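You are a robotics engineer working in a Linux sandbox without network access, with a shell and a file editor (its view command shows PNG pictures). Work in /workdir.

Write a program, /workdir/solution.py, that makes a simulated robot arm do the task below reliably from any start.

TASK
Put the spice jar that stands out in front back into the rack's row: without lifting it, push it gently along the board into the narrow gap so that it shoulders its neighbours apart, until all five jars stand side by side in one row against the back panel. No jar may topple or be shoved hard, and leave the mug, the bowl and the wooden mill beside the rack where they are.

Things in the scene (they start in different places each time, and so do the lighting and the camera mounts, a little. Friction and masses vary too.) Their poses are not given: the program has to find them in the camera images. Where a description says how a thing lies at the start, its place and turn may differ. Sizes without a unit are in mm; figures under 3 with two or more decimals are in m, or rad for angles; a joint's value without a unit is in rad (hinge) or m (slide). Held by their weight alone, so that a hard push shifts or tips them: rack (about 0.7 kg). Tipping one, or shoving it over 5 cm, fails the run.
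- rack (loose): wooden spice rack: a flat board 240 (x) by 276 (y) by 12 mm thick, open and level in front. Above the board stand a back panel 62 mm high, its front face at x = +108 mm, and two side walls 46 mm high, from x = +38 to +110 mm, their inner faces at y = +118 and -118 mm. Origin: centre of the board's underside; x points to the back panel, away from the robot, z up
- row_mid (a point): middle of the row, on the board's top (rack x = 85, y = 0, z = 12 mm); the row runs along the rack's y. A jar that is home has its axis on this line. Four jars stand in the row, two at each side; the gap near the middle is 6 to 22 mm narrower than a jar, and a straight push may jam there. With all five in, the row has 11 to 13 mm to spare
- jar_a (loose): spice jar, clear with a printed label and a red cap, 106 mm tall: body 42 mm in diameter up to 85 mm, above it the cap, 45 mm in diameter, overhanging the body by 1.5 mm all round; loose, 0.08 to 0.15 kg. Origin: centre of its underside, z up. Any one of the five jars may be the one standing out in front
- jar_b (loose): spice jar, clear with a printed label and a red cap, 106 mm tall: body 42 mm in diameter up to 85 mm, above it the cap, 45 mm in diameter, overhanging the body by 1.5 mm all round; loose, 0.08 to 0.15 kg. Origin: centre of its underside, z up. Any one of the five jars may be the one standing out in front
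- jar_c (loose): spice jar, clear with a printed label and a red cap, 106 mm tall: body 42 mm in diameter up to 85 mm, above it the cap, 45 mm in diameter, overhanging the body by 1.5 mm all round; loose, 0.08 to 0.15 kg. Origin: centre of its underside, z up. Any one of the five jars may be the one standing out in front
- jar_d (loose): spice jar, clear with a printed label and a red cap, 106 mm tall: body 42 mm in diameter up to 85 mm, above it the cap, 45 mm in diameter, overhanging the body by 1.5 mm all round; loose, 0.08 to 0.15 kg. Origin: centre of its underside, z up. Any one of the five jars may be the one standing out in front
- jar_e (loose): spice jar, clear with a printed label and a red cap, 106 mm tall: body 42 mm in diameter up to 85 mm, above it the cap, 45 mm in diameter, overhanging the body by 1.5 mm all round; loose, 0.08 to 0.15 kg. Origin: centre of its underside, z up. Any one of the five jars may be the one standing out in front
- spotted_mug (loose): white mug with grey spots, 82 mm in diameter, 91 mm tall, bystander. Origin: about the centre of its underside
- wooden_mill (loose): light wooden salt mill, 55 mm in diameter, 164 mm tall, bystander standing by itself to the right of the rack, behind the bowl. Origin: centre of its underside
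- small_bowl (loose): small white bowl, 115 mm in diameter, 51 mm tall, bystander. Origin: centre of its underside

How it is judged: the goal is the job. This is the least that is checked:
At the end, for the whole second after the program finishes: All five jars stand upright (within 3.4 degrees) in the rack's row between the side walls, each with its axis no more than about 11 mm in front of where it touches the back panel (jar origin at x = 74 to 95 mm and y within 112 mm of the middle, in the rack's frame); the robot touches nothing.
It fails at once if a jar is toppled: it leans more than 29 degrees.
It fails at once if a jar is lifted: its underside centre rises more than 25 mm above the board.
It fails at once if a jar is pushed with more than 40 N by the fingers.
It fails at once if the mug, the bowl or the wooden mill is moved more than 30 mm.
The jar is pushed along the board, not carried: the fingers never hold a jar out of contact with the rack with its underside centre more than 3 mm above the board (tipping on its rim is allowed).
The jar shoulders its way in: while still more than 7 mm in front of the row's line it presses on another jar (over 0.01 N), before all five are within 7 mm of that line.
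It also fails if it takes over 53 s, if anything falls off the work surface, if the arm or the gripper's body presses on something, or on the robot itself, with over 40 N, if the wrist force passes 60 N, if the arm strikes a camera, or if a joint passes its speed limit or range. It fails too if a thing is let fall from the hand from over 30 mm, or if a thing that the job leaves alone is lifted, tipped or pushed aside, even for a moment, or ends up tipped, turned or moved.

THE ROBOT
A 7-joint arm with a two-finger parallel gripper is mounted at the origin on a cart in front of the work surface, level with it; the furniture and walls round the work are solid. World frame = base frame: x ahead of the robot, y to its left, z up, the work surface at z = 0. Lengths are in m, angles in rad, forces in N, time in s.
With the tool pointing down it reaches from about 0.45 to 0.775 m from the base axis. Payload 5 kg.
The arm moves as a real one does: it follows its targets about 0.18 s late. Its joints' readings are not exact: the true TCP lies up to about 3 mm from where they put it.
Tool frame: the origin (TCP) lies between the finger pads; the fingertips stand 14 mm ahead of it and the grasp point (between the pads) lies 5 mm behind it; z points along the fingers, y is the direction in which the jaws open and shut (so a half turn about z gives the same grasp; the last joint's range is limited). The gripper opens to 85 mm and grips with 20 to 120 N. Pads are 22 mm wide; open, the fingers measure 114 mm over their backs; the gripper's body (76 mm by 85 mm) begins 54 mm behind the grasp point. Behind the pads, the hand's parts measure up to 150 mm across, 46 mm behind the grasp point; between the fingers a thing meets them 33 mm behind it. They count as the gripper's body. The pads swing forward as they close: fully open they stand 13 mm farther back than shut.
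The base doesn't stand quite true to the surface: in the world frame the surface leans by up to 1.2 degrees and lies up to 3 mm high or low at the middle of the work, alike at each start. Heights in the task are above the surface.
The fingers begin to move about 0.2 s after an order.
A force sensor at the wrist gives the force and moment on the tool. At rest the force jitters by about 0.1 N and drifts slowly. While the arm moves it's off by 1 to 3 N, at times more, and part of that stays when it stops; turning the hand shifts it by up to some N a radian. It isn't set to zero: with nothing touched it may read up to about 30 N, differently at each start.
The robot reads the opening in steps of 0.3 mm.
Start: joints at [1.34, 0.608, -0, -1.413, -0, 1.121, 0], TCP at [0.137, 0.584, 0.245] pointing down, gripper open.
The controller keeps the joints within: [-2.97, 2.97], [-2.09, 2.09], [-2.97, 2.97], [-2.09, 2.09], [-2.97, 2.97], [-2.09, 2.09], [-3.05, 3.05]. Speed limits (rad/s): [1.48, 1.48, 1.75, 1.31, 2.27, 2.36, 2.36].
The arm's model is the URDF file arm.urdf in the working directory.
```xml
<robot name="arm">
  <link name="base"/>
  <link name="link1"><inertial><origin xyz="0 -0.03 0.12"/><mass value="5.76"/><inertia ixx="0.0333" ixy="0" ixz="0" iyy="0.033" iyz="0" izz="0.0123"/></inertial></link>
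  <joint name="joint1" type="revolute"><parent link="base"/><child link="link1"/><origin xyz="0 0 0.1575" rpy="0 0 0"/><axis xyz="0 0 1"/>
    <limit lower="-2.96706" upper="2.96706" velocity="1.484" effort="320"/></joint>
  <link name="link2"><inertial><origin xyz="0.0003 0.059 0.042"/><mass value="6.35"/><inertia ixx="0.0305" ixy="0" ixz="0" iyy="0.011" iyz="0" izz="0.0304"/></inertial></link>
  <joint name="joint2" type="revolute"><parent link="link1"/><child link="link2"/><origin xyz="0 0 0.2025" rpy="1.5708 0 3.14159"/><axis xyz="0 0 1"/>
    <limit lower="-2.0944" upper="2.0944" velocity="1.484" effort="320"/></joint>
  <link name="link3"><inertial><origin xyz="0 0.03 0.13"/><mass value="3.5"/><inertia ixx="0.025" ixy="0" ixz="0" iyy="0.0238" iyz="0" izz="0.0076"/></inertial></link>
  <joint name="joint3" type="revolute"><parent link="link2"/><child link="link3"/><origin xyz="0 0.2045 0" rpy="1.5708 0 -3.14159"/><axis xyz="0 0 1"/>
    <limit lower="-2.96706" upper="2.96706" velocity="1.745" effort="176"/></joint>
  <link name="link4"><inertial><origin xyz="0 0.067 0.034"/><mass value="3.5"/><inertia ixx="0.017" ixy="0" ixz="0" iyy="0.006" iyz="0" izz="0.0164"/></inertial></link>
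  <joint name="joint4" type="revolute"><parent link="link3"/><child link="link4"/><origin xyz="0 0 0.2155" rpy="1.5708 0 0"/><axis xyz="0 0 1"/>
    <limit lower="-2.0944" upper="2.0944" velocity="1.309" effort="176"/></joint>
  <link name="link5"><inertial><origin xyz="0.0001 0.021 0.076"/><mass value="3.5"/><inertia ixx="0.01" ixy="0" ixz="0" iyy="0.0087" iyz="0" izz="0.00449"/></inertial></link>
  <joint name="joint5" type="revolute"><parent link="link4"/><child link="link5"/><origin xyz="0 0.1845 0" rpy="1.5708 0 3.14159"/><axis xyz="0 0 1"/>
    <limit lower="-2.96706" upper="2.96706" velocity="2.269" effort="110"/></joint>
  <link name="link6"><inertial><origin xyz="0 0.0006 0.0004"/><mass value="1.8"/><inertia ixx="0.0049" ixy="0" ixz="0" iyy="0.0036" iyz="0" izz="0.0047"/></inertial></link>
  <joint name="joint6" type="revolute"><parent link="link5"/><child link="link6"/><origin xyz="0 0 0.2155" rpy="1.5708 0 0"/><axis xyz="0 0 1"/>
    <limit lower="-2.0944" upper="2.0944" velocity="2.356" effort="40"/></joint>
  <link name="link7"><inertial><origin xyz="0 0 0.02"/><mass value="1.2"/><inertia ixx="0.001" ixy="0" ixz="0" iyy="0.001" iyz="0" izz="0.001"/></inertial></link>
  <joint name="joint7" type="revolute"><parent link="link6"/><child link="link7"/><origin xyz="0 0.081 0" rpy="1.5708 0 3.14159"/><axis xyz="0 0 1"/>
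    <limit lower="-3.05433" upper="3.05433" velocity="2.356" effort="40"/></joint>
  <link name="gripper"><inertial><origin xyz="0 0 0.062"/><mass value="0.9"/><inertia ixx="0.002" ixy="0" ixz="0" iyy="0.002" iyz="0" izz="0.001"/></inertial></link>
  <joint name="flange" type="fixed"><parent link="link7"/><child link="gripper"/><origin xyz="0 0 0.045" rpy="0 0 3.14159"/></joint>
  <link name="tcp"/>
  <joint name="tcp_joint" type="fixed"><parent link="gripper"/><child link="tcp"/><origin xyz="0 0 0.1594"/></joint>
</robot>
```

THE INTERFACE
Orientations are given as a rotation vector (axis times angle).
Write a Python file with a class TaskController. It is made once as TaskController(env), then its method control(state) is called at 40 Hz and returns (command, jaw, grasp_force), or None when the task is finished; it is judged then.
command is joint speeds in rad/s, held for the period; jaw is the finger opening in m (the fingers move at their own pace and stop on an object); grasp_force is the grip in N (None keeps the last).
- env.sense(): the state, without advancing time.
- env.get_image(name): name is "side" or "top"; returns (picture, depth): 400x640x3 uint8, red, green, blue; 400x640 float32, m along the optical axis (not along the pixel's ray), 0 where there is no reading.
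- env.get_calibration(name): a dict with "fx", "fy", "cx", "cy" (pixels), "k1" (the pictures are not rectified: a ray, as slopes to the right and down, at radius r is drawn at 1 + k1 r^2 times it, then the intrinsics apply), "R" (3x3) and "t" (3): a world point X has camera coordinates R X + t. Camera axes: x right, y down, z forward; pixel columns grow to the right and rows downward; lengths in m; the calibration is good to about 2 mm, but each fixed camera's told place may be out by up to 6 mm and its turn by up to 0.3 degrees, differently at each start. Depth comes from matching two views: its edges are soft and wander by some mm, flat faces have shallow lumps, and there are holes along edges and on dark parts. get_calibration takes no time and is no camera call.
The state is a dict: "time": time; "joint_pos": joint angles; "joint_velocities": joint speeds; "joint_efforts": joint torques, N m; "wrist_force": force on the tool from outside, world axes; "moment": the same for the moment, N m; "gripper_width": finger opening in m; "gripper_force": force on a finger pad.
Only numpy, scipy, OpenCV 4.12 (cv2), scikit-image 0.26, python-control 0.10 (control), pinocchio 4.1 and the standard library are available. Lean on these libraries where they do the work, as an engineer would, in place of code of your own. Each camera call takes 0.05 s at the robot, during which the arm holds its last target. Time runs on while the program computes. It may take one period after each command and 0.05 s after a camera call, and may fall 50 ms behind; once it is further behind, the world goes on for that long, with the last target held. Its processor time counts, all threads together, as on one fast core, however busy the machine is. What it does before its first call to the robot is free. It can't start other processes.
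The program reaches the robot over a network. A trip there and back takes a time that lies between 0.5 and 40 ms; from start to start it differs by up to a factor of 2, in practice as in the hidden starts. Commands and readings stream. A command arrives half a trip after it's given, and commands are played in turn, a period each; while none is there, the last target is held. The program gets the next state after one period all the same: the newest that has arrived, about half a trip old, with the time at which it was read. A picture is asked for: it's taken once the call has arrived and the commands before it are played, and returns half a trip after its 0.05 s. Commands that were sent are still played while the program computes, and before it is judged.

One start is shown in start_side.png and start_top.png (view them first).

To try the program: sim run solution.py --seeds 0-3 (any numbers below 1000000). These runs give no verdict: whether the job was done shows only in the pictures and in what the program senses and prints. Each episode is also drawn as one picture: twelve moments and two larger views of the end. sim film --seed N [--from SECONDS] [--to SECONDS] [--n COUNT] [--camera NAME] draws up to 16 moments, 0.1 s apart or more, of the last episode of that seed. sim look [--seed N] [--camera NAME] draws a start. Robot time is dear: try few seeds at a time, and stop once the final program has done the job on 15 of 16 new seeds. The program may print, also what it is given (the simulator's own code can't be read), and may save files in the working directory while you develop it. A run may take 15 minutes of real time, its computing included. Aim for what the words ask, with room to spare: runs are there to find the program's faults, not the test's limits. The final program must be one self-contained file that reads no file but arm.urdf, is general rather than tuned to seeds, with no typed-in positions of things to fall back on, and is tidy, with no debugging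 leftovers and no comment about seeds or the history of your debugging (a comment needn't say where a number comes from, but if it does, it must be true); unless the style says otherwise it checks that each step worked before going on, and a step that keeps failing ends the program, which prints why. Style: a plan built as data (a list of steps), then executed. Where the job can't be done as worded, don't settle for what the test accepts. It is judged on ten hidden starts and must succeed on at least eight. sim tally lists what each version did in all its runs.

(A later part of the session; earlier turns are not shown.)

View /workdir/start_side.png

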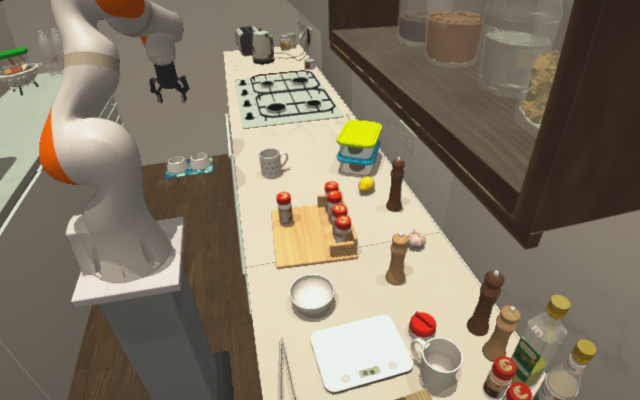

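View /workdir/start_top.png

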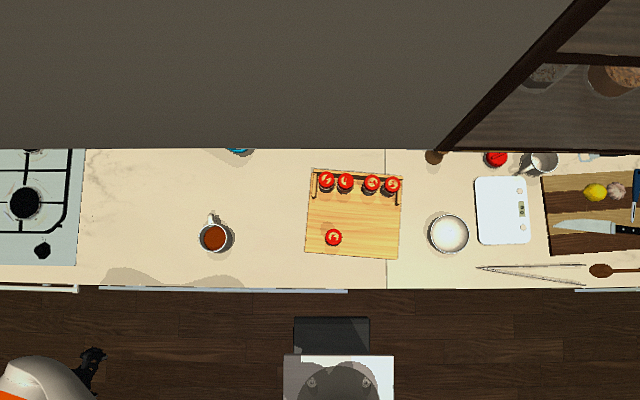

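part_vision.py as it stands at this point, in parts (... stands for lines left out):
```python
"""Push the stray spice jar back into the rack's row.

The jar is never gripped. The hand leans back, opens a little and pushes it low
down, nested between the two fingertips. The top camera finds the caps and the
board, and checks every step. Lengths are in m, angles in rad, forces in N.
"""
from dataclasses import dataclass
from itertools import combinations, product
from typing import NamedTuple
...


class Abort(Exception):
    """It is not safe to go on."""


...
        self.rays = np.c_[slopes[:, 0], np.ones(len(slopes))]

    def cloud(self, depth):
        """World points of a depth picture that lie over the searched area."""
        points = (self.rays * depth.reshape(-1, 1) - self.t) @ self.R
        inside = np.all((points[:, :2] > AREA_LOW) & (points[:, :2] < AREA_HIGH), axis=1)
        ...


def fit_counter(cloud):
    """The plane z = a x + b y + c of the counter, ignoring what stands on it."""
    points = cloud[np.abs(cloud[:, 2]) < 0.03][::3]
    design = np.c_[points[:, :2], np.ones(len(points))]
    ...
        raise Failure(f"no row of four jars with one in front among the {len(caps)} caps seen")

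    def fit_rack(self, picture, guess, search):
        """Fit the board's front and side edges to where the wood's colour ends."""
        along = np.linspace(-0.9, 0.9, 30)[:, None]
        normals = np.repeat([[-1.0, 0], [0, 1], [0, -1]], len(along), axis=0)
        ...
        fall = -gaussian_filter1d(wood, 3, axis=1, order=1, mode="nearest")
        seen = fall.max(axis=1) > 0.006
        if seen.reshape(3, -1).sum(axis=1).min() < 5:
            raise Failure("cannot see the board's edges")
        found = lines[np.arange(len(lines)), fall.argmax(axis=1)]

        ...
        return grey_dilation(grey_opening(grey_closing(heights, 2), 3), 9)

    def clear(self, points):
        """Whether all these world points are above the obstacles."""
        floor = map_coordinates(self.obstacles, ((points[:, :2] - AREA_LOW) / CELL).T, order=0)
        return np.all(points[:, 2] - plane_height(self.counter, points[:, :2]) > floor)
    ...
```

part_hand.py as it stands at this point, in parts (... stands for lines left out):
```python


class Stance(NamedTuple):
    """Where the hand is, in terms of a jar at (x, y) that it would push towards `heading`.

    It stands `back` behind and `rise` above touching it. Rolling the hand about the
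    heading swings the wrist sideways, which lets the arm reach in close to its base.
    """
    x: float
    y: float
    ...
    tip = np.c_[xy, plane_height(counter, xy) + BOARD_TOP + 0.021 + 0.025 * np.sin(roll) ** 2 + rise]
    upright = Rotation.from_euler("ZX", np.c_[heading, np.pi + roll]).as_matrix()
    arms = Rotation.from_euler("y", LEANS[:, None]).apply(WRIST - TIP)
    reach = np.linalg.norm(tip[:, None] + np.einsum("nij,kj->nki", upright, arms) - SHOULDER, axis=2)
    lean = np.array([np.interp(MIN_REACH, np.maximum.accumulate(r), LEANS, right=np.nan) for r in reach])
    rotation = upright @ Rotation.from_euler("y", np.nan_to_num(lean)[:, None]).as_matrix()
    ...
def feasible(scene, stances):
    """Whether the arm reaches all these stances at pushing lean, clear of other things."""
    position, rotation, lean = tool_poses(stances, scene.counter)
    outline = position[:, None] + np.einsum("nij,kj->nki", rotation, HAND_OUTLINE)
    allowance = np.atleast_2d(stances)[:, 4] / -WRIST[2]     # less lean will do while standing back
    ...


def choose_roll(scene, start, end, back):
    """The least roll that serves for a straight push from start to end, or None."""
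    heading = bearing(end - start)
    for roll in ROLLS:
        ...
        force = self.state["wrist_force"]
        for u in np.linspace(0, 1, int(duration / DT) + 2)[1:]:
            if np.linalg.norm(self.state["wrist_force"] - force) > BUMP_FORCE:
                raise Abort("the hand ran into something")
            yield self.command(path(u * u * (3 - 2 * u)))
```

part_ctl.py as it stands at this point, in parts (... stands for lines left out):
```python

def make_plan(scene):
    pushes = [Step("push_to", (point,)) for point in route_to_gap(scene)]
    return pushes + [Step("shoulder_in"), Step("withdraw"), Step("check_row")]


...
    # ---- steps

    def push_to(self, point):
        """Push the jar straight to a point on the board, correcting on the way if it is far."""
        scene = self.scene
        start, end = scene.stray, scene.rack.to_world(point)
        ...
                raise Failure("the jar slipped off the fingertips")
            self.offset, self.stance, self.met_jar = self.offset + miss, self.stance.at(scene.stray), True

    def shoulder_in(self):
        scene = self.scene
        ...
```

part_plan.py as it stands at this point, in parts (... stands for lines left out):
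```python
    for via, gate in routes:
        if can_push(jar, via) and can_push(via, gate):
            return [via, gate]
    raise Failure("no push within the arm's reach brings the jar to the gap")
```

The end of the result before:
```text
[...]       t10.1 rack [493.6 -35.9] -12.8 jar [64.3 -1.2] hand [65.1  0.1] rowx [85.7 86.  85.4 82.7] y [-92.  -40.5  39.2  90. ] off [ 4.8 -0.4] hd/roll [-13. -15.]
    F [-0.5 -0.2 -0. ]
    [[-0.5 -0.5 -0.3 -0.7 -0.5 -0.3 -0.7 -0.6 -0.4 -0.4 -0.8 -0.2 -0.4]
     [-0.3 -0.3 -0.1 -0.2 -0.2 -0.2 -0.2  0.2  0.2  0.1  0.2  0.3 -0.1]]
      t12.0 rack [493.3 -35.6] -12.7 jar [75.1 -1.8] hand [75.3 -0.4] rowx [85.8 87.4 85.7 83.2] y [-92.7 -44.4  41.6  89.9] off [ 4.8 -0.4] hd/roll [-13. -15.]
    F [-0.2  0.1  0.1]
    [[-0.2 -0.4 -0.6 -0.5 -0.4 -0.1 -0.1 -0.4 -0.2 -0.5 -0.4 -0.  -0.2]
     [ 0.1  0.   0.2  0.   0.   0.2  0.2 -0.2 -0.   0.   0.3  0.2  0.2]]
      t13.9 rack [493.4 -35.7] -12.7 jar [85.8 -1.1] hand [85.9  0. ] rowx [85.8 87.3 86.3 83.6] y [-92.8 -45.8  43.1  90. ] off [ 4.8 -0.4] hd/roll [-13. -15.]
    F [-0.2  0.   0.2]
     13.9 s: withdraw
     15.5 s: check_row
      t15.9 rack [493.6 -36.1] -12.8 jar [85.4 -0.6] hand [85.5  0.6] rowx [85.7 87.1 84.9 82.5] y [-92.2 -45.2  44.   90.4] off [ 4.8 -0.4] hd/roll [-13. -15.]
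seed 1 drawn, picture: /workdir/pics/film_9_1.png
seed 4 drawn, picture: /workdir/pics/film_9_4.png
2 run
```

View /workdir/pics/film_9_1.png

View /workdir/pics/film_9_4.png

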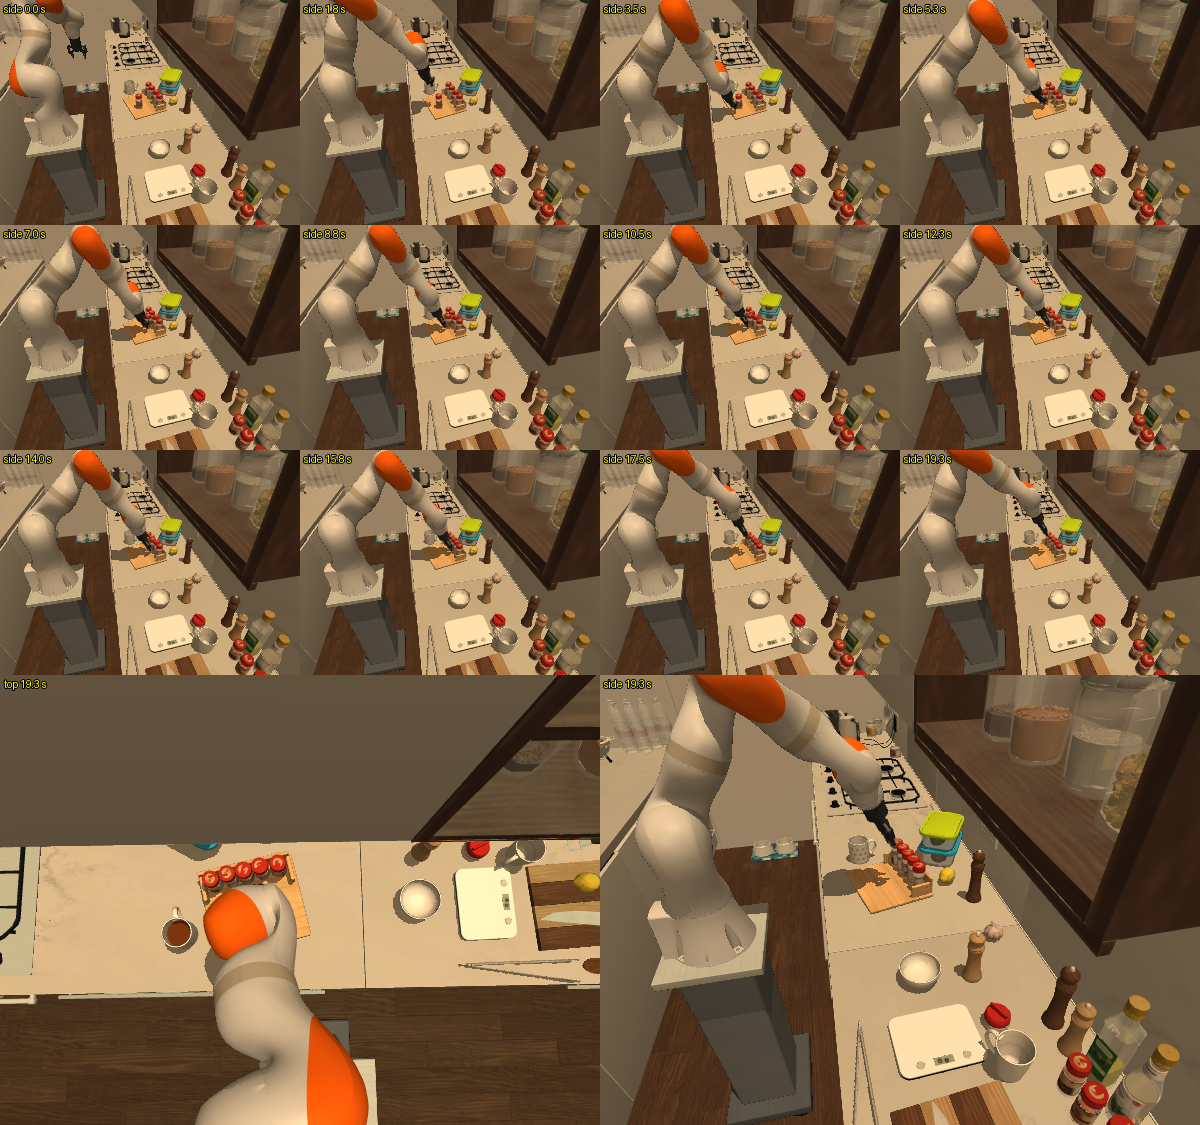

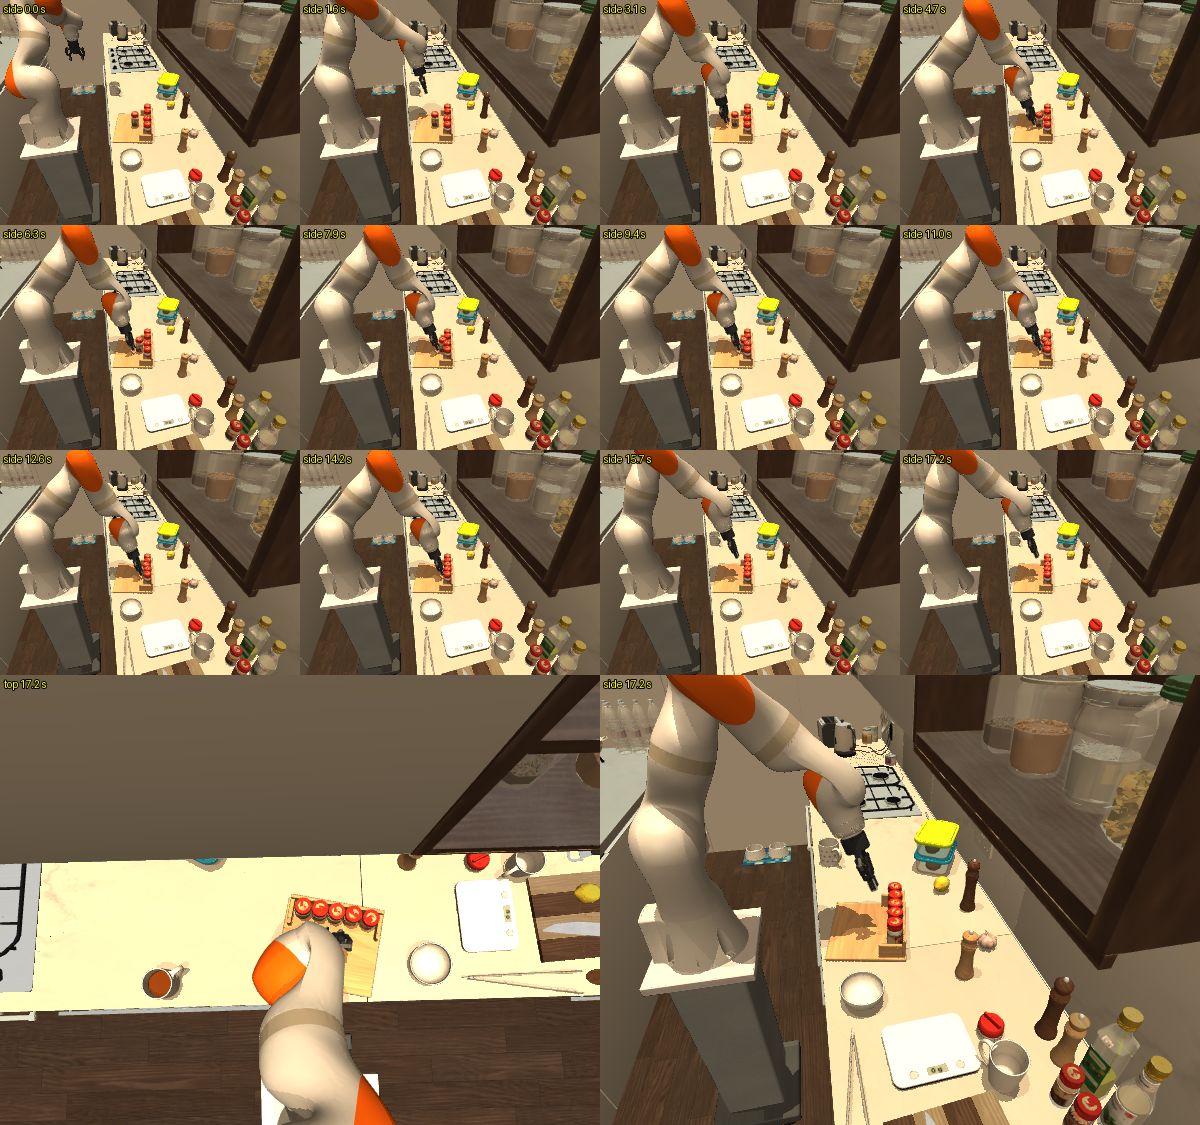

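```bash
cd /workdir; cat > solution.py <<'E'
"""Push the stray spice jar back into the rack's row.

The jar is never gripped. The hand leans back, opens a little and pushes it low
down, nested between the two fingertips. The top camera finds the caps and the
board and checks each step; the wrist sensor keeps the push into the row gentle.
Lengths are in m, angles in rad, forces in N.
"""
from collections import deque
from itertools import combinations, product
from typing import NamedTuple

import cv2
import numpy as np
import pinocchio as pin
from scipy import ndimage
from scipy.interpolate import PchipInterpolator
from scipy.optimize import least_squares
from scipy.spatial.transform import Rotation
from skimage.feature import peak_local_max

# Rack and jars, in the rack's frame
BOARD_HALF = np.array([0.120, 0.138])
BOARD_TOP = 0.012
ROW_X = 0.085
JAR_RADIUS = 0.021
CAP_RADIUS = 0.0225
CAP_MID = 0.096

# The part of the counter that is searched, as a grid
AREA_LOW, AREA_HIGH, CELL = np.array([0.30, -0.42]), np.array([0.80, 0.50]), 0.002


class Failure(Exception):
    """A step did not do its job; a new plan may."""


class Abort(Exception):
    """It is not safe to go on."""


def unit(angle):
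    return np.stack([np.cos(angle), np.sin(angle)], axis=-1)


def bearing(vector):
    return np.arctan2(vector[1], vector[0])


# ---------------------------------------------------------------- perception

class Rack(NamedTuple):
    origin: np.ndarray
    yaw: float

    @property
    def axes(self):
        return np.array([unit(self.yaw), unit(self.yaw + np.pi / 2)])

    def to_world(self, points):
        return self.origin + np.asarray(points) @ self.axes

    def to_rack(self, points):
        return (np.asarray(points) - self.origin) @ self.axes.T


class Camera:
    def __init__(self, env, name):
        self.env, self.name = env, name
        cal = env.get_calibration(name)
        self.R, self.t, self.k1 = np.array(cal["R"]), np.array(cal["t"]), cal["k1"]
        self.matrix = np.array([[cal["fx"], 0, cal["cx"]], [0, cal["fy"], cal["cy"]], [0, 0, 1]])
        pixels = np.dstack(np.meshgrid(np.arange(640.0), np.arange(400.0))).reshape(-1, 1, 2)
        slopes = cv2.undistortPoints(pixels, self.matrix, np.array([self.k1, 0, 0, 0]))
        self.rays = np.c_[slopes[:, 0], np.ones(len(slopes))]

    def capture(self):
        return self.env.get_image(self.name)

    def cloud(self, depth):
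        """World points of a depth picture that lie over the searched area."""
        points = (self.rays * depth.reshape(-1, 1) - self.t) @ self.R
        inside = np.all((points[:, :2] > AREA_LOW) & (points[:, :2] < AREA_HIGH), axis=1)
        return points[inside & (depth.ravel() > 0)]

    def project(self, points):
        local = points @ self.R.T + self.t
        slopes = local[..., :2] / local[..., 2:]
        slopes = slopes * (1 + self.k1 * np.sum(slopes ** 2, axis=-1, keepdims=True))
        return (slopes @ self.matrix[:2, :2] + self.matrix[:2, 2]).astype(np.float32)


def plane_height(plane, xy):
    return xy @ plane[:2] + plane[2]


def fit_counter(cloud):
    """The plane z = a x + b y + c of the counter, ignoring what stands on it."""
    points = cloud[np.abs(cloud[:, 2]) < 0.03][::3]
    design = np.c_[points[:, :2], np.ones(len(points))]
    keep = np.ones(len(points), bool)
    for band in (0.010, 0.006, 0.004, 0.004, 0.004, 0.004):
        plane = np.linalg.lstsq(design[keep], points[keep, 2], rcond=None)[0]
        keep = np.abs(design @ plane - points[:, 2]) < band
    return plane


class Scene:
    """A survey made with the arm out of the way.

    `stray` is the foremost jar and `row` the other four, from right to left, both in
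    the frame of `rack`. `counter` is the counter's plane, averaged over both cameras.
    """

    def __init__(self, top, side):
        self.top = top
        picture, depth = top.capture()
        cloud = top.cloud(depth)
        self.top_plane = fit_counter(cloud)
        self.counter = (self.top_plane + fit_counter(side.cloud(side.capture()[1]))) / 2
        ticks = [np.arange(low, high, CELL) for low, high in zip(AREA_LOW, AREA_HIGH)]
        self.cap_pixels = self.pixels(np.dstack(np.meshgrid(*ticks, indexing="ij")), BOARD_TOP + CAP_MID)
        caps = self.find_caps(picture)
        self.rack = self.guess_rack(caps)
        for search in (0.020, 0.008):
            self.rack = self.fit_rack(picture, self.rack, search)
        jars = [jar for jar in self.rack.to_rack(caps) if np.all(np.abs(jar) < BOARD_HALF)]
        if len(jars) != 5:
            raise Failure(f"{len(jars)} upright jars seen on the board, not five")
        self.stray, *row = sorted(jars, key=lambda jar: jar[0])
        self.row = np.array(sorted(row, key=lambda jar: jar[1]))
        self.obstacles = self.map_obstacles(cloud)

    def pixels(self, xy, height):
        return self.top.project(np.dstack([xy, plane_height(self.top_plane, xy) + height]))

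    def find_caps(self, picture):
        """World centres of the red discs that have a cap's size when taken to be at a cap's height."""
        view = cv2.remap(picture, self.cap_pixels, None, cv2.INTER_LINEAR).astype(np.float32)
        red = np.maximum(view[..., 0] - 1.5 * view[..., 1], 0)
        brightest = max(np.percentile(red, 99.7), 1)
        red = np.minimum(red / (0.6 * brightest), 1).astype(np.float32)
        offsets = np.arange(-16, 17) * CELL
        outside = (np.hypot(*np.meshgrid(offsets, offsets)) - CAP_RADIUS) / 0.0025
        rim = -outside * np.exp(-outside ** 2 / 2)
        score = cv2.filter2D(red, -1, rim / rim[rim > 0].sum())
        caps = []
        for i, j in peak_local_max(score, min_distance=12, threshold_abs=0.35, exclude_border=1):
            cuts = score[i - 1:i + 2, j], score[i, j - 1:j + 2]
            shift = [(a - c) / (2 * (a - 2 * b + c)) for a, b, c in cuts]
            caps.append(AREA_LOW + (np.array([i, j]) + shift) * CELL)
        return np.reshape(caps, (-1, 2))

    @staticmethod
    def guess_rack(caps):
        """The rack's rough pose, from the four caps that best form its row."""
        guesses = []
        for row in map(np.array, combinations(sorted(caps, key=lambda cap: cap[1]), 4)):
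            yaw = -np.arctan(np.polyfit(row[:, 1], row[:, 0], 1)[0])
            rack = Rack((row[0] + row[-1]) / 2 - ROW_X * unit(yaw), yaw)
            scatter, length = np.ptp(rack.to_rack(row), axis=0)
            if scatter < 0.02 and 0.15 < length < 0.21:
                guesses.append((scatter, rack))
        if not guesses:
            raise Failure(f"no row of jars among the {len(caps)} caps seen")
        return min(guesses, key=lambda guess: guess[0])[1]

    def fit_rack(self, picture, guess, search):
        """Fit the board's front and side edges to where the wood's colour ends."""
        along = np.linspace(-0.9, 0.9, 30)[:, None]
        normals = np.repeat([[-1.0, 0], [0, 1], [0, -1]], len(along), axis=0)
        edge = BOARD_HALF * (normals + np.tile(along, (3, 1)) * np.abs(normals[:, ::-1]))
        steps = np.arange(-search, search, 0.0005)
        lines = guess.to_world(edge[:, None] + steps[:, None] * normals[:, None])
        colour = cv2.remap(picture, self.pixels(lines, BOARD_TOP), None, cv2.INTER_LINEAR).astype(float)
        wood = 1 - 3 * colour[..., 2] / (colour.sum(axis=-1) + 30)
        fall = -ndimage.gaussian_filter1d(wood, 3, axis=1, order=1, mode="nearest")
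        seen = fall.max(axis=1) > 0.005
        if seen.reshape(3, -1).sum(axis=1).min() < 5:
            raise Failure("cannot see the board's edges")
        found = lines[np.arange(len(lines)), fall.argmax(axis=1)]

        def misfit(pose):
            return np.sum((Rack(pose[:2], pose[2]).to_rack(found) - edge) * normals, axis=1)[seen]

        pose = least_squares(misfit, [*guess.origin, guess.yaw], loss="soft_l1", f_scale=0.0005).x
        return Rack(pose[:2], pose[2])

    def map_obstacles(self, cloud):
        """Heights over the counter of all but the stray jar, despeckled and grown by a margin."""
        height = cloud[:, 2] - plane_height(self.top_plane, cloud[:, :2])
        apart = np.linalg.norm(self.rack.to_rack(cloud[:, :2]) - self.stray, axis=1) > 0.045
        keep = apart & (height > 0.025) & (height < 0.2)
        cells = ((cloud[keep, :2] - AREA_LOW) / CELL).astype(int)
        heights = np.zeros(self.cap_pixels.shape[:2])
        np.maximum.at(heights, tuple(cells.T), height[keep] + 0.012)
        return ndimage.grey_dilation(ndimage.grey_opening(ndimage.grey_closing(heights, 3), 3), 9)

    def clear(self, points):
        """Whether all these world points are above the obstacles."""
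        floor = ndimage.map_coordinates(self.obstacles, ((points[:, :2] - AREA_LOW) / CELL).T, order=0)
        return np.all(points[:, 2] - plane_height(self.counter, points[:, :2]) > floor)

    def track(self, expected_stray):
        """Find the jars again in a new picture. Jars of the row may be hidden by the arm."""
        caps = self.rack.to_rack(self.find_caps(self.top.capture()[0]))
        distance = np.linalg.norm(caps - expected_stray, axis=1)
        if not np.any(distance < 0.018):
            raise Failure("the jar is not at the fingertips")
        self.stray = caps[distance.argmin()]
        for cap in np.delete(caps, distance.argmin(), axis=0):
            self.row[np.linalg.norm(self.row - cap, axis=1) < 0.018] = cap

    def depth_to_go(self):
        """How far the stray jar stands in front of the others."""
        return self.row[:, 0].mean() - self.stray[0]

    def lane(self, depth):
        """The y to aim for: the gap's middle on entering, then where both sides have equal room."""
        if np.sum(self.row[:, 1] < self.stray[1]) != 2 and self.depth_to_go() < CAP_RADIUS:
            return self.stray[1]
        return np.interp(depth, [0.010, 0.028], [self.row[[0, 3], 1].mean(), self.row[1:3, 1].mean()])


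# ---------------------------------------------------------------- the hand as a pusher

NEST_WIDTH = 0.028                  # level distance between the two fingertip corners that touch the jar
NEST_DEPTH = np.sqrt(JAR_RADIUS ** 2 - (NEST_WIDTH / 2) ** 2)
TIP = np.array([0.011, 0, 0.013])   # the point between those corners, in the tool frame
WRIST = np.array([0, 0, -0.2854])   # the wrist's centre, in the tool frame
SHOULDER = np.array([0, 0, 0.36])
MIN_REACH = 0.419                   # shoulder to wrist, with the elbow just short of its limit
LEANS = np.radians(np.linspace(22, -30, 27))    # the first is used wherever the arm reaches it
MIN_PUSH_LEAN = np.radians(18)      # keeps the knuckles behind the fingertips
ROLLS = np.radians([0, 15, -15, 25, -25, 30, -30, 35, -35, 40, -40])
RISE = 0.135                        # takes the fingertips over the caps
FAR_BACK, NEAR_BACK = 0.022, 0.008  # stand-off from the jar before and after the hand has met it

# Cross-sections of hand and wrist along the tool's z: (z, half width in x, half width in y)
HAND_SECTIONS = [(0.013, 0.011, 0.024), (-0.022, 0.011, 0.031), (-0.035, 0.020, 0.050),
                 (-0.060, 0.020, 0.062), (-0.085, 0.020, 0.072), (-0.110, 0.038, 0.042),
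                 (-0.140, 0.038, 0.038), (-0.170, 0.050, 0.050), (-0.210, 0.060, 0.060)]
HAND_OUTLINE = np.array([(i * x, j * y, z) for z, x, y in HAND_SECTIONS
                         for i, j in product((-1, 0, 1), repeat=2)])


class Stance(NamedTuple):
    """Where the hand is, in terms of a jar at (x, y) that it would push towards `heading`.

    All is in the rack's frame. The hand stands `back` behind and `rise` above touching the
    jar. A `roll` about the heading swings the wrist aside, so the arm reaches closer to its base.
    """
    x: float
    y: float
    heading: float
    roll: float
    back: float = 0.0
    rise: float = 0.0

    def at(self, xy):
        """The same posture, touching a jar at xy."""
        return Stance(*xy, self.heading, self.roll)


def tool_poses(scene, stances, offset=0.0):
    """TCP positions, rotations and leans for an array of stances; the lean is NaN out of reach."""
    x, y, heading, roll, back, rise = np.atleast_2d(stances).T
    xy = scene.rack.to_world(np.c_[x, y] - (NEST_DEPTH + back)[:, None] * unit(heading)) + offset
    over_board = 0.021 + 0.025 * np.sin(roll) ** 2      # a rolled hand's lower finger needs room
    tip = np.c_[xy, plane_height(scene.counter, xy) + BOARD_TOP + over_board + rise]
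    unleaned = Rotation.from_euler("ZX", np.c_[heading + scene.rack.yaw, np.pi + roll]).as_matrix()
    to_wrist = Rotation.from_euler("y", LEANS[:, None]).apply(WRIST - TIP)
    reach = np.linalg.norm(tip[:, None] + np.einsum("nij,kj->nki", unleaned, to_wrist) - SHOULDER, axis=2)
    lean = np.array([np.interp(MIN_REACH, np.maximum.accumulate(r), LEANS, right=np.nan) for r in reach])
    rotation = unleaned @ Rotation.from_euler("y", np.nan_to_num(lean)[:, None]).as_matrix()
    return tip - rotation @ TIP, rotation, lean


def feasible(scene, stances):
    """Whether the arm reaches all these stances with enough lean, clear of other things."""
    position, rotation, lean = tool_poses(scene, stances)
    outline = position[:, None] + np.einsum("nij,kj->nki", rotation, HAND_OUTLINE)
    allowance = 1.2 * stances[:, 4] / -WRIST[2]     # less lean will do while standing back
    return np.all(lean >= MIN_PUSH_LEAN - allowance) and scene.clear(outline.reshape(-1, 3))


# ---------------------------------------------------------------- the arm

DT = 0.025
SETTLE_TIME = 0.35
BUMP_FORCE = 22.0
REST_WEIGHTS = np.array([0, 0, 1.0, 0, 0.06, 0, 0.06])  # keep the elbow up and the wrist untwisted


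class Arm:
    """Joint targets, inverse kinematics and joint moves. A move is a generator of commands."""

    def __init__(self):
        self.model = pin.buildModelFromUrdf("arm.urdf")
        self.data = self.model.createData()
        self.tcp = self.model.getFrameId("tcp")
        self.state = self.target = None
        self.jaw = NEST_WIDTH

    def solve(self, position, rotation, q, iterations, relax=True):
        """Joints for a TCP pose, from the guess q. With `relax` the spare freedom seeks its rest."""
        for _ in range(iterations):
            jacobian = pin.computeFrameJacobian(self.model, self.data, q, self.tcp, pin.LOCAL_WORLD_ALIGNED)
            pose = pin.updateFramePlacement(self.model, self.data, self.tcp)
            error = np.r_[position - pose.translation, pin.log3(rotation @ pose.rotation.T)]
            weights = relax * REST_WEIGHTS * (1 + (q / 1.9) ** 6)
            mobility = 1 / (weights + 1)
            drift = -mobility * weights * q
            gram = (jacobian * mobility) @ jacobian.T + 1e-6 * np.eye(6)
            step = drift + mobility * (jacobian.T @ np.linalg.solve(gram, error - jacobian @ drift))
            q = q + step / max(1, np.abs(step).max() / 0.3)
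        if np.linalg.norm(error) > 0.01 or np.any(np.abs(q) > self.model.upperPositionLimit - 0.01):
            raise Failure("the arm's joints cannot take the pose needed")
        return q

    def command(self, q):
        speed, self.target = (q - self.target) / DT, q
        return speed, self.jaw, None

    def settle(self):
        """Wait for the arm to catch up; returns the wrist force at rest."""
        forces = deque(maxlen=4)
        for _ in range(round(SETTLE_TIME / DT)):
            yield self.command(self.target)
            forces.append(self.state["wrist_force"])
        return np.mean(forces, axis=0)

    def follow(self, joints, duration):
        """Ease from the present target through these joint positions, slower if the joints need it."""
        path = PchipInterpolator(np.linspace(0, 1, len(joints) + 1), [self.target, *joints])
        u = np.linspace(0, 1, 100)
        rates = np.abs(path(u * u * (3 - 2 * u), 1)) * (6 * u * (1 - u))[:, None]
        duration = max(duration, np.max(rates / self.model.velocityLimit) / 0.7)
        force = self.state["wrist_force"]
        for u in np.linspace(0, 1, int(duration / DT) + 2)[1:]:
            if np.linalg.norm(self.state["wrist_force"] - force) > BUMP_FORCE:
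                raise Abort("the hand ran into something")
            yield self.command(path(u * u * (3 - 2 * u)))


# ---------------------------------------------------------------- the plan

GATE_DEPTHS = (0.046, 0.058, 0.070)     # how far before the row's line the jar may be lined up


class Step(NamedTuple):
    action: str
    args: tuple = ()


def choose_roll(scene, start, end):
    """The least roll that serves for a straight push from start to end, or None."""
    for roll in ROLLS:
        first = Stance(*start, bearing(end - start), roll)
        stances = np.vstack([first._replace(back=FAR_BACK), np.linspace(first, first.at(end), 5)])
        if feasible(scene, stances):
            return roll
    return None


def routes_to_gap(scene):
    """Candidate routes, best first: lists of points from the jar to a place before the gap."""
    jar, lane = scene.stray, scene.lane(GATE_DEPTHS[0])
    if jar[0] > ROW_X - 0.055 and abs(jar[1] - lane) < 0.010:
        yield [jar]
    gates = [np.array([ROW_X - depth, lane]) for depth in GATE_DEPTHS]
    yield from ([jar, gate] for gate in gates if gate[0] > jar[0] + 0.01)
    vias = [jar + length * unit(angle) for length, angle in
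            product(np.arange(0.03, 0.14, 0.015), np.radians(np.arange(-112, 113, 8)))]
    vias = [via for via in vias if np.all(np.abs(via) < BOARD_HALF - 0.035) and via[0] < gates[0][0] - 0.02]
    vias.sort(key=lambda via: np.linalg.norm(via - jar) + np.linalg.norm(gates[0] - via))
    yield from ([jar, via, gates[0]] for via in vias)


def entry_point(jar):
    """Where the hand lines up for the push into the row."""
    return np.array([min(jar[0], ROW_X - GATE_DEPTHS[0]), jar[1]])


def make_plan(scene):
    for route in routes_to_gap(scene):
        entry = entry_point(route[-1])
        rolls = []
        for start, end in [*zip(route, route[1:]), (entry, entry + [0.002, 0])]:
            rolls.append(choose_roll(scene, start, end))
            if rolls[-1] is None:
                break
        else:
            return [*(Step("push_to", leg) for leg in zip(route[1:], rolls)),
                    Step("shoulder_in", (rolls[-1],)), Step("withdraw"), Step("check_row")]
    raise Abort("no push within the arm's reach brings the jar to the gap")


# ---------------------------------------------------------------- carrying it out

ATTEMPTS = 3
PUSH_SPEED, ENTRY_SPEED, TOUCH_SPEED = 0.05, 0.012, 0.004
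FORCE_LIMITS = (2.0, 2.5, 3.0, 3.5, 4.0, 5.0, 6.0)     # for the push into the row: the next after each jam
SIDESTEP = 0.004
HOME_TOLERANCE = 0.007


class TaskController:
    def __init__(self, env):
        self.arm = Arm()
        self.cameras = Camera(env, "top"), Camera(env, "side")
        self.scene = None
        self.parked = None      # joint positions clear of the camera's view
        self.stance = None      # None while parked
        self.offset = np.zeros(2)   # arm's minus camera's coordinates, learnt from the nested jar
        self.met_jar = False
        self.commands = self.run()

    def control(self, state):
        self.arm.state = state
        return next(self.commands, None)

    def run(self):
        self.parked = self.arm.target = np.array(self.arm.state["joint_pos"], float)
        try:
            for _ in range(ATTEMPTS):
                try:
                    self.scene = Scene(*self.cameras)
                    for step in make_plan(self.scene):
                        self.report(step.action)
                        yield from getattr(self, step.action)(*step.args)
                    self.report("done: all five jars stand in the row")
                    return
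                except Failure as reason:
                    self.report(f"failed: {reason}")
                    yield from self.withdraw()
            self.report(f"giving up after {ATTEMPTS} attempts")
        except (Abort, Failure) as reason:
            self.report(f"stopping: {reason}")

    def report(self, message):
        print(f"{self.arm.state['time']:5.1f} s  {message}")

    # ---- moves

    def joints_for(self, stances, q, iterations=6, relax=True):
        positions, rotations, leans = tool_poses(self.scene, stances, self.offset)
        if np.isnan(leans).any():
            raise Failure("the pose needed is out of reach")
        return [q := self.arm.solve(p, r, q, iterations, relax) for p, r in zip(positions, rotations)]

    def move(self, goal, duration):
        joints = self.joints_for(np.linspace(self.stance, goal, 16)[1:], self.arm.target)
        yield from self.arm.follow(joints, duration)
        self.stance = goal

    def creep(self, goal, speed, rest_force, limit):
        """Push straight to the goal, unless the level force passes the limit; returns whether it did."""
        distance = np.linalg.norm(np.subtract(goal[:2], self.stance[:2]))
        stances = np.linspace(self.stance, goal, int(distance / speed / DT) + 2)[1:]
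        forces = deque([rest_force] * 3, maxlen=3)
        for stance, q in zip(stances, self.joints_for(stances, self.arm.target, 2, relax=False)):
            yield self.arm.command(q)
            self.stance = Stance(*stance)
            forces.append(self.arm.state["wrist_force"])
            if np.linalg.norm((np.mean(forces, axis=0) - rest_force)[:2]) > limit:
                return True
        return False

    def stand_behind(self, jar, heading, roll):
        """Get behind the jar: by walking round it if there is room, else from above."""
        goal = Stance(*jar, heading, roll, NEAR_BACK if self.met_jar else FAR_BACK)
        above = goal._replace(back=FAR_BACK, rise=RISE)
        if self.stance is not None:
            yield from self.move(self.stance._replace(back=NEAR_BACK), 0.3)
        self.arm.jaw = NEST_WIDTH / np.cos(roll)
        if self.stance is None:
            facing_counter = np.r_[0, self.parked[1:]]
            yield from self.arm.follow(self.joints_for([above], facing_counter, 40), 1.5)
            self.stance = above
        elif not feasible(self.scene, np.linspace(self.stance, goal, 9)):
            yield from self.move(self.stance._replace(back=FAR_BACK, rise=RISE), 1.0)
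            yield from self.move(above, 1.0)
        yield from self.move(goal, 1.2 if self.stance.rise else 0.8)

    def look(self):
        yield from self.arm.settle()
        self.scene.track(self.stance[:2])

    # ---- steps

    def push_to(self, end, roll):
        """Push the jar straight to a point on the board, correcting on the way if it is far."""
        scene, start = self.scene, self.scene.stray
        yield from self.stand_behind(start, bearing(end - start), roll)
        for share in (0.7, 1.0) if np.linalg.norm(end - start) > 0.06 else (1.0,):
            aim = start + share * (end - start)
            travel = np.linalg.norm(aim - self.stance[:2]) + self.stance.back
            yield from self.move(self.stance.at(aim), 0.3 + travel / PUSH_SPEED)
            yield from self.look()
            self.offset = self.offset + (aim - scene.stray) @ scene.rack.axes
            self.stance, self.met_jar = self.stance.at(scene.stray), True

    def shoulder_in(self, roll):
        """Work the jar into the gap in short pushes, until it meets the back panel.

        After a jam the hand lets go and pushes again a little to one side, then the other,
        so that the neighbours give way one at a time.
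        """
        scene = self.scene
        yield from self.stand_behind(entry_point(scene.stray), 0.0, roll)
        self.stance = self.stance.at([self.stance.x - self.stance.back, self.stance.y])
        for jams, limit in enumerate(FORCE_LIMITS):
            rest_force = yield from self.arm.settle()
            sidestep = SIDESTEP * (-1) ** jams if jams else 0.0
            for _ in range(8):
                depth = scene.depth_to_go()
                last = depth < 0.008
                advance = depth + 0.004 if last else min(depth - 0.004, 0.016)
                steer = scene.lane(depth - advance) + sidestep - scene.stray[1]
                goal = [max(self.stance.x, scene.stray[0]) + advance,
                        self.stance.y + np.clip(steer, -0.4 * abs(advance), 0.4 * abs(advance))]
                speed = TOUCH_SPEED if last else ENTRY_SPEED
                blocked = yield from self.creep(self.stance.at(goal), speed, rest_force, limit)
                if blocked:
                    yield from self.move(self.stance.at([self.stance.x - 0.004, self.stance.y]), 0.15)
                yield from self.look()
                if scene.depth_to_go() < 0.003 and (blocked or last):
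                    return
                if blocked:
                    break
                sidestep = 0.0
            self.report(f"jammed {1000 * scene.depth_to_go():.0f} mm short of the row")
        raise Failure("the jar stays jammed")

    def withdraw(self):
        """Back away from the jar, rise, and leave the camera's view."""
        if self.stance is not None:
            yield from self.move(self.stance._replace(back=0.03), 0.5)
            yield from self.move(self.stance._replace(rise=RISE), 0.9)
            yield from self.arm.follow([self.parked], 1.5)
            self.stance = None
        yield from self.arm.settle()

    def check_row(self):
        yield from self.arm.settle()
        scene = Scene(*self.cameras)
        errors = np.vstack([scene.stray, scene.row])[:, 0] - ROW_X
        if np.abs(errors).max() > HOME_TOLERANCE:
            raise Failure(f"a jar stands {1000 * np.abs(errors).max():.0f} mm off the row's line")
E
cat > mc.py <<'E'
# offline planning / kinematics check with an ideal jar
import sys,time,numpy as np, solution as dev
from solution import *
rng=np.random.default_rng(int(sys.argv[1]))
grid=np.stack(np.meshgrid(*(np.arange(lo,hi,CELL) for lo,hi in zip(AREA_LOW,AREA_HIGH)),indexing="ij"),-1)
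class Fake(Scene):
    def __init__(s,*a):
        s.counter=np.array([-.009,.014,.007]);s.rack=RK;s.row=np.array([[.085,y] for y in(-.092,-.037,.037,.092)]);s.stray=W['j'].copy()
        h=np.zeros(grid.shape[:2]);L=RK.to_rack(grid)
        for p in s.row: h[np.linalg.norm(L-p,axis=2)<.026]=.13
        h[(L[...,0]>.036)&(L[...,0]<.12)&(abs(abs(L[...,1])-.123)<.008)]=.07
        h[np.linalg.norm(grid-MUG,axis=2)<.046]=.103
        s.obstacles=ndimage.grey_dilation(h,9)
    def track(s,e):
        s.stray=np.array(e)+ERR;s.stray[0]=min(s.stray[0],.087);W['j']=s.stray; ERR[:]=0
dev.Scene=Fake;dev.Camera=lambda *a:None
import io,contextlib
TM=[];bad=0
for i in range(int(sys.argv[2])):
    yaw=rng.uniform(-.27,.27);RK=Rack(np.array([rng.uniform(.472,.60) if i%2 else rng.uniform(.472,.5),rng.uniform(-.09,.19)]),yaw)
    while 1:
        J=np.array([rng.uniform(-.095,.018),rng.uniform(-.105,.105)])
        if abs(J[1])<1.0*(0.085-J[0]) and RK.to_world(J)[0]>.37: break
    W={'j':J};ERR=rng.normal(0,.004,2)
    MUG=np.array([rng.uniform(.43,.56),max(rng.uniform(.3,.42),RK.origin[1]+.21)])
    C=TaskController(None);q=np.array([1.34,.608,0,-1.413,0,1.121,0]);t=0;mx=0;qs=[];o=io.StringIO();t0=time.process_time();acc=0;pv=0;lo=9;lo2=9;cab=0
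    with contextlib.redirect_stdout(o):
        while (c:=C.control(dict(time=t,joint_pos=q,wrist_force=np.zeros(3)))) is not None:
            q=q+c[0]*DT;t+=DT;mx=max(mx,np.max(abs(c[0])/C.arm.model.velocityLimit));qs.append(q);acc=max(acc,np.max(abs(c[0]-pv))/DT);pv=c[0]
            A=C.arm;pin.framesForwardKinematics(A.model,A.data,q);T=A.data.oMf[A.tcp];P=HAND_OUTLINE@T.rotation.T+T.translation
            h=P[:,2]-plane_height(C.scene.counter,P[:,:2]);lo=min(lo,h.min()-.012)
            fl=ndimage.map_coordinates(C.scene.obstacles,((P[:,:2]-AREA_LOW)/CELL).T,order=0)
            if W['j'][0]<.041 or h.min()>.08: lo2=min(lo2,np.min(np.where(fl>0,h-fl,1)))
            for u in np.linspace(0,1,6):
                p=A.data.oMi[4].translation*u+(1-u)*A.data.oMi[6].translation;cab=max(cab,-np.hypot(max(.6-p[0],0),max(.58-p[2],0))+1)
    o=o.getvalue();n=o.count('push_to');TM.append(t);m=[l for l in o.split('\n') if 'stopp' in l or 'failed' in l or 'jam' in l]
    if m or lo<.004 or lo2<0 or 1-cab<.11 or t>30:print(i,(RK.origin*1e3).round(),round(np.degrees(yaw)),(J*1e3).round(),n,'t%.1f cpu%.2f v%.2f a%.0f lo%.3f obs%.3f cab%.2f'%(t,time.process_time()-t0,mx,acc,lo,lo2,1-cab),np.abs(qs).max(0)[[2,3,4,6]].round(2).tolist() if qs else '',m[:2])
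print(np.percentile(TM,[50,90,100]))
E
for s in 0 1 2; do OMP_NUM_THREADS=1 python mc.py $s 100 > mc$s.txt 2>&1 & done; wait; cat mc?.txt
```

```text
11 [529. 171.] 1 [-90.  49.] 1 t20.5 cpu0.31 v0.68 a15 lo0.008 obs-0.038 cab0.19 [0.2, 1.96, 0.68, 1.67] []
16 [480. 107.] 5 [-52. -15.] 2 t26.4 cpu0.44 v0.70 a19 lo0.007 obs-0.037 cab0.18 [0.21, 2.07, 1.33, 1.62] []
26 [483.   1.] 10 [17. 59.] 0 t0.0 cpu0.19 v0.00 a0 lo9.000 obs9.000 cab1.00  ["  0.0 s  stopping: no push within the arm's reach brings the jar to the gap"]
28 [483. -90.] -12 [-11.  74.] 2 t30.4 cpu0.47 v0.70 a22 lo0.008 obs0.035 cab0.17 [0.64, 2.07, 1.12, 2.32] []
32 [488. 141.] 7 [-35.  66.] 1 t21.9 cpu0.35 v0.70 a5 lo0.012 obs-0.050 cab0.22 [0.32, 2.07, 0.53, 1.89] []
35 [475. -44.] 0 [ 5. 61.] 0 t0.0 cpu0.22 v0.00 a0 lo9.000 obs9.000 cab1.00  ["  0.0 s  stopping: no push within the arm's reach brings the jar to the gap"]
36 [492.  91.] 7 [-26. -90.] 2 t25.0 cpu0.44 v0.70 a13 lo0.009 obs-0.041 cab0.14 [0.33, 2.07, 0.93, 2.07] []
38 [495.  74.] -8 [-41. -51.] 1 t26.5 cpu0.29 v0.70 a14 lo0.008 obs-0.036 cab0.17 [0.23, 2.07, 1.06, 1.66] []
39 [486.  37.] 15 [-50. -56.] 1 t22.7 cpu0.27 v0.69 a46 lo0.008 obs-0.021 cab0.15 [0.3, 2.07, 1.12, 1.76] []
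44 [500. 144.] 2 [-7. 82.] 0 t0.0 cpu0.23 v0.00 a0 lo9.000 obs9.000 cab1.00  ["  0.0 s  stopping: no push within the arm's reach brings the jar to the gap"]
63 [574.  75.] 7 [-80. -87.] 1 t22.0 cpu0.29 v0.70 a12 lo0.012 obs-0.048 cab0.16 [0.37, 2.07, 0.58, 1.56] []
67 [527. -52.] 5 [-20.  52.] 1 t23.3 cpu0.36 v0.70 a16 lo0.012 obs-0.003 cab0.17 [0.36, 2.07, 0.62, 1.76] []
68 [480. 173.] 8 [-92. -66.] 1 t25.5 cpu0.36 v0.70 a22 lo0.008 obs-0.038 cab0.18 [0.19, 2.07, 1.4, 1.62] []
71 [473.  -8.] -13 [-50.  99.] 1 t22.8 cpu0.36 v0.69 a29 lo0.007 obs-0.003 cab0.23 [0.35, 2.07, 1.15, 2.06] []
72 [483. -22.] -4 [-62. -17.] 2 t31.1 cpu0.51 v0.70 a20 lo0.008 obs0.096 cab0.17 [0.24, 2.07, 1.52, 1.63] []
74 [476. -66.] -1 [-12.  76.] 2 t27.0 cpu0.62 v0.70 a10 lo0.007 obs-0.055 cab0.17 [0.68, 2.07, 1.31, 2.39] []
85 [503. -14.] 13 [-53.  93.] 2 t25.0 cpu0.61 v0.70 a36 lo0.007 obs-0.024 cab0.18 [0.21, 2.07, 1.43, 1.77] []
98 [498.   4.] 2 [-9. 55.] 2 t23.7 cpu0.43 v0.70 a11 lo0.012 obs-0.049 cab0.20 [0.35, 2.07, 0.61, 1.87] []
[21.975  26.7575 31.075 ]
0 [499. -50.] 0 [ 12. -40.] 2 t43.1 cpu0.45 v0.70 a16 lo-0.011 obs0.019 cab0.17 [0.82, 2.07, 0.57, 2.28] []
6 [474. 149.] -10 [ 2. 79.] 1 t20.1 cpu0.22 v0.70 a11 lo0.007 obs-0.090 cab0.24 [0.8, 2.07, 0.47, 2.37] []
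14 [481.  -2.] -7 [-30.  99.] 2 t22.5 cpu0.41 v0.69 a49 lo0.008 obs-0.043 cab0.22 [0.36, 2.07, 1.34, 2.11] []
18 [481.  21.] 1 [ 11. -63.] 0 t0.0 cpu0.22 v0.00 a0 lo9.000 obs9.000 cab1.00  ["  0.0 s  stopping: no push within the arm's reach brings the jar to the gap"]
21 [518. 123.] 4 [-92. -11.] 2 t32.3 cpu0.48 v0.70 a15 lo0.008 obs0.001 cab0.21 [0.33, 2.07, 1.68, 1.62] []
22 [483. 132.] 2 [-27.  76.] 1 t49.8 cpu0.56 v0.74 a17 lo0.008 obs0.072 cab0.25 [0.66, 2.07, 1.03, 2.21] []
26 [473. -57.] 14 [-54. -85.] 1 t23.6 cpu0.35 v0.70 a18 lo0.009 obs-0.001 cab0.13 [0.34, 2.07, 1.0, 2.03] []
30 [474. 170.] -3 [-25. -80.] 2 t26.3 cpu0.43 v0.69 a25 lo0.008 obs-0.005 cab0.18 [0.38, 2.07, 1.33, 1.93] []
31 [476. 136.] 4 [-6. 87.] 0 t0.0 cpu0.28 v0.00 a0 lo9.000 obs9.000 cab1.00  ["  0.0 s  stopping: no push within the arm's reach brings the jar to the gap"]
32 [499.  91.] -13 [ 12. -32.] 0 t0.0 cpu0.31 v0.00 a0 lo9.000 obs9.000 cab1.00  ["  0.0 s  stopping: no push within the arm's reach brings the jar to the gap"]
36 [480.  71.] -13 [ -4. -49.] 0 t0.0 cpu0.34 v0.00 a0 lo9.000 obs9.000 cab1.00  ["  0.0 s  stopping: no push within the arm's reach brings the jar to the gap"]
45 [494.  82.] 15 [-91. -86.] 1 t23.6 cpu0.29 v0.70 a34 lo0.009 obs-0.021 cab0.16 [0.33, 2.07, 1.17, 1.79] []
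54 [494. 170.] 2 [  4. -77.] 0 t0.0 cpu0.20 v0.00 a0 lo9.000 obs9.000 cab1.00  ["  0.0 s  stopping: no push within the arm's reach brings the jar to the gap"]
58 [481.  80.] 6 [-13. -78.] 2 t28.0 cpu0.51 v0.70 a18 lo0.008 obs-0.041 cab0.15 [0.67, 2.07, 0.96, 2.39] []
60 [478. -64.] 0 [ 8. 54.] 0 t0.0 cpu0.22 v0.00 a0 lo9.000 obs9.000 cab1.00  ["  0.0 s  stopping: no push within the arm's reach brings the jar to the gap"]
62 [487.  62.] -11 [-39. -62.] 2 t25.6 cpu0.53 v0.70 a15 lo0.008 obs-0.003 cab0.17 [0.18, 2.07, 1.16, 1.68] []
64 [499. 115.] 4 [-1. 83.] 1 t59.6 cpu0.61 v0.70 a11 lo0.003 obs-0.016 cab0.22 [0.85, 2.07, 1.52, 2.29] []
77 [512. 111.] -13 [-91. -97.] 2 t29.8 cpu0.65 v0.70 a26 lo0.007 obs-0.005 cab0.17 [0.52, 2.07, 2.27, 1.91] []
80 [492. -38.] 8 [-2. 63.] 0 t0.0 cpu0.36 v0.00 a0 lo9.000 obs9.000 cab1.00  ["  0.0 s  stopping: no push within the arm's reach brings the jar to the gap"]
84 [476. 182.] -13 [  8. -74.] 0 t0.0 cpu0.27 v0.00 a0 lo9.000 obs9.000 cab1.00  ["  0.0 s  stopping: no push within the arm's reach brings the jar to the gap"]
85 [473.   2.] -15 [10. 61.] 2 t23.5 cpu0.42 v0.70 a20 lo0.007 obs-0.049 cab0.21 [0.86, 2.07, 1.15, 2.38] []
86 [499. 135.] -10 [-43. -50.] 1 t26.1 cpu0.43 v0.70 a8 lo0.008 obs-0.059 cab0.18 [0.31, 2.07, 1.03, 1.62] []
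89 [596. -88.] 7 [-46. -45.] 1 t21.4 cpu0.30 v0.70 a9 lo0.012 obs-0.097 cab0.13 [0.24, 1.87, 0.54, 1.62] []
92 [480. -78.] -10 [-83.   4.] 2 t32.5 cpu0.68 v0.70 a9 lo0.008 obs0.095 cab0.16 [0.17, 2.07, 1.47, 1.64] []
93 [519. 109.] 11 [  1. -73.] 1 t24.2 cpu0.43 v0.70 a7 lo0.009 obs-0.010 cab0.15 [0.58, 2.07, 0.45, 2.22] []
97 [487. -55.] 5 [15. 67.] 0 t0.0 cpu0.27 v0.00 a0 lo9.000 obs9.000 cab1.00  ["  0.0 s  stopping: no push within the arm's reach brings the jar to the gap"]
[21.7375 28.2675 59.575 ]
3 [486. -61.] 6 [-72.  81.] 2 t29.0 cpu0.60 v0.70 a10 lo0.007 obs-0.001 cab0.16 [0.24, 2.07, 1.22, 1.68] []
7 [475. 143.] -12 [-84. -10.] 1 t20.5 cpu0.30 v0.68 a23 lo0.007 obs-0.037 cab0.23 [0.32, 2.07, 0.92, 1.63] []
8 [488.  83.] 8 [-38.  98.] 2 t27.7 cpu0.58 v0.70 a14 lo0.008 obs-0.003 cab0.19 [0.47, 2.07, 0.96, 2.02] []
14 [487. 132.] 10 [-49. 100.] 2 t23.1 cpu0.44 v0.70 a8 lo0.012 obs-0.004 cab0.22 [0.35, 2.07, 0.5, 1.98] []
19 [538. 100.] -11 [-39.  87.] 1 t20.2 cpu0.35 v0.70 a7 lo0.008 obs-0.089 cab0.19 [0.55, 1.95, 0.51, 2.13] []
22 [482. -37.] -1 [-41. -67.] 2 t23.9 cpu0.43 v0.70 a16 lo0.008 obs-0.025 cab0.14 [0.39, 2.07, 1.38, 1.75] []
26 [490. -29.] -5 [11. 25.] 0 t0.0 cpu0.34 v0.00 a0 lo9.000 obs9.000 cab1.00  ["  0.0 s  stopping: no push within the arm's reach brings the jar to the gap"]
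30 [484. -28.] -8 [  6. -42.] 2 t29.0 cpu0.32 v0.70 a15 lo0.008 obs-0.003 cab0.15 [0.64, 2.07, 1.33, 2.3] []
31 [516.  48.] 6 [-87. -40.] 1 t23.7 cpu0.25 v0.70 a25 lo0.008 obs-0.038 cab0.17 [0.27, 2.07, 1.1, 1.63] []
36 [482. 159.] 9 [-58. -86.] 2 t25.1 cpu0.30 v0.70 a17 lo0.009 obs-0.038 cab0.17 [0.32, 2.07, 1.01, 1.75] []
43 [539.   1.] -3 [ 18. -41.] 2 t27.4 cpu0.28 v0.70 a10 lo0.008 obs-0.036 cab0.17 [0.9, 2.07, 0.57, 2.27] []
50 [486.  81.] -9 [-0. 34.] 1 t34.4 cpu0.49 v0.70 a21 lo-0.008 obs0.071 cab0.22 [0.65, 2.07, 1.07, 2.17] []
56 [475. -48.] 13 [-71.  15.] 2 t31.9 cpu0.57 v0.70 a12 lo0.008 obs-0.001 cab0.16 [0.2, 2.07, 1.27, 1.63] []
62 [491.  33.] 15 [-79.  41.] 2 t26.8 cpu0.58 v0.70 a21 lo0.008 obs-0.030 cab0.18 [0.19, 2.07, 1.26, 1.64] []
68 [489. 148.] 9 [-50.  72.] 1 t22.0 cpu0.36 v0.70 a8 lo0.012 obs-0.004 cab0.22 [0.35, 2.07, 0.56, 1.88] []
70 [481. -37.] 1 [17. 25.] 0 t0.0 cpu0.29 v0.00 a0 lo9.000 obs9.000 cab1.00  ["  0.0 s  stopping: no push within the arm's reach brings the jar to the gap"]
80 [492. 106.] 2 [-17.  50.] 2 t21.0 cpu0.40 v0.70 a6 lo0.012 obs-0.037 cab0.21 [0.35, 2.07, 0.51, 1.88] []
82 [480. -65.] -5 [-68.   8.] 2 t33.1 cpu0.63 v0.70 a17 lo0.009 obs0.035 cab0.16 [0.47, 2.07, 1.2, 1.63] []
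94 [483. -23.] 12 [13. 49.] 0 t0.0 cpu0.29 v0.00 a0 lo9.000 obs9.000 cab1.00  ["  0.0 s  stopping: no push within the arm's reach brings the jar to the gap"]
[22.2875 27.91   34.4   ]
```

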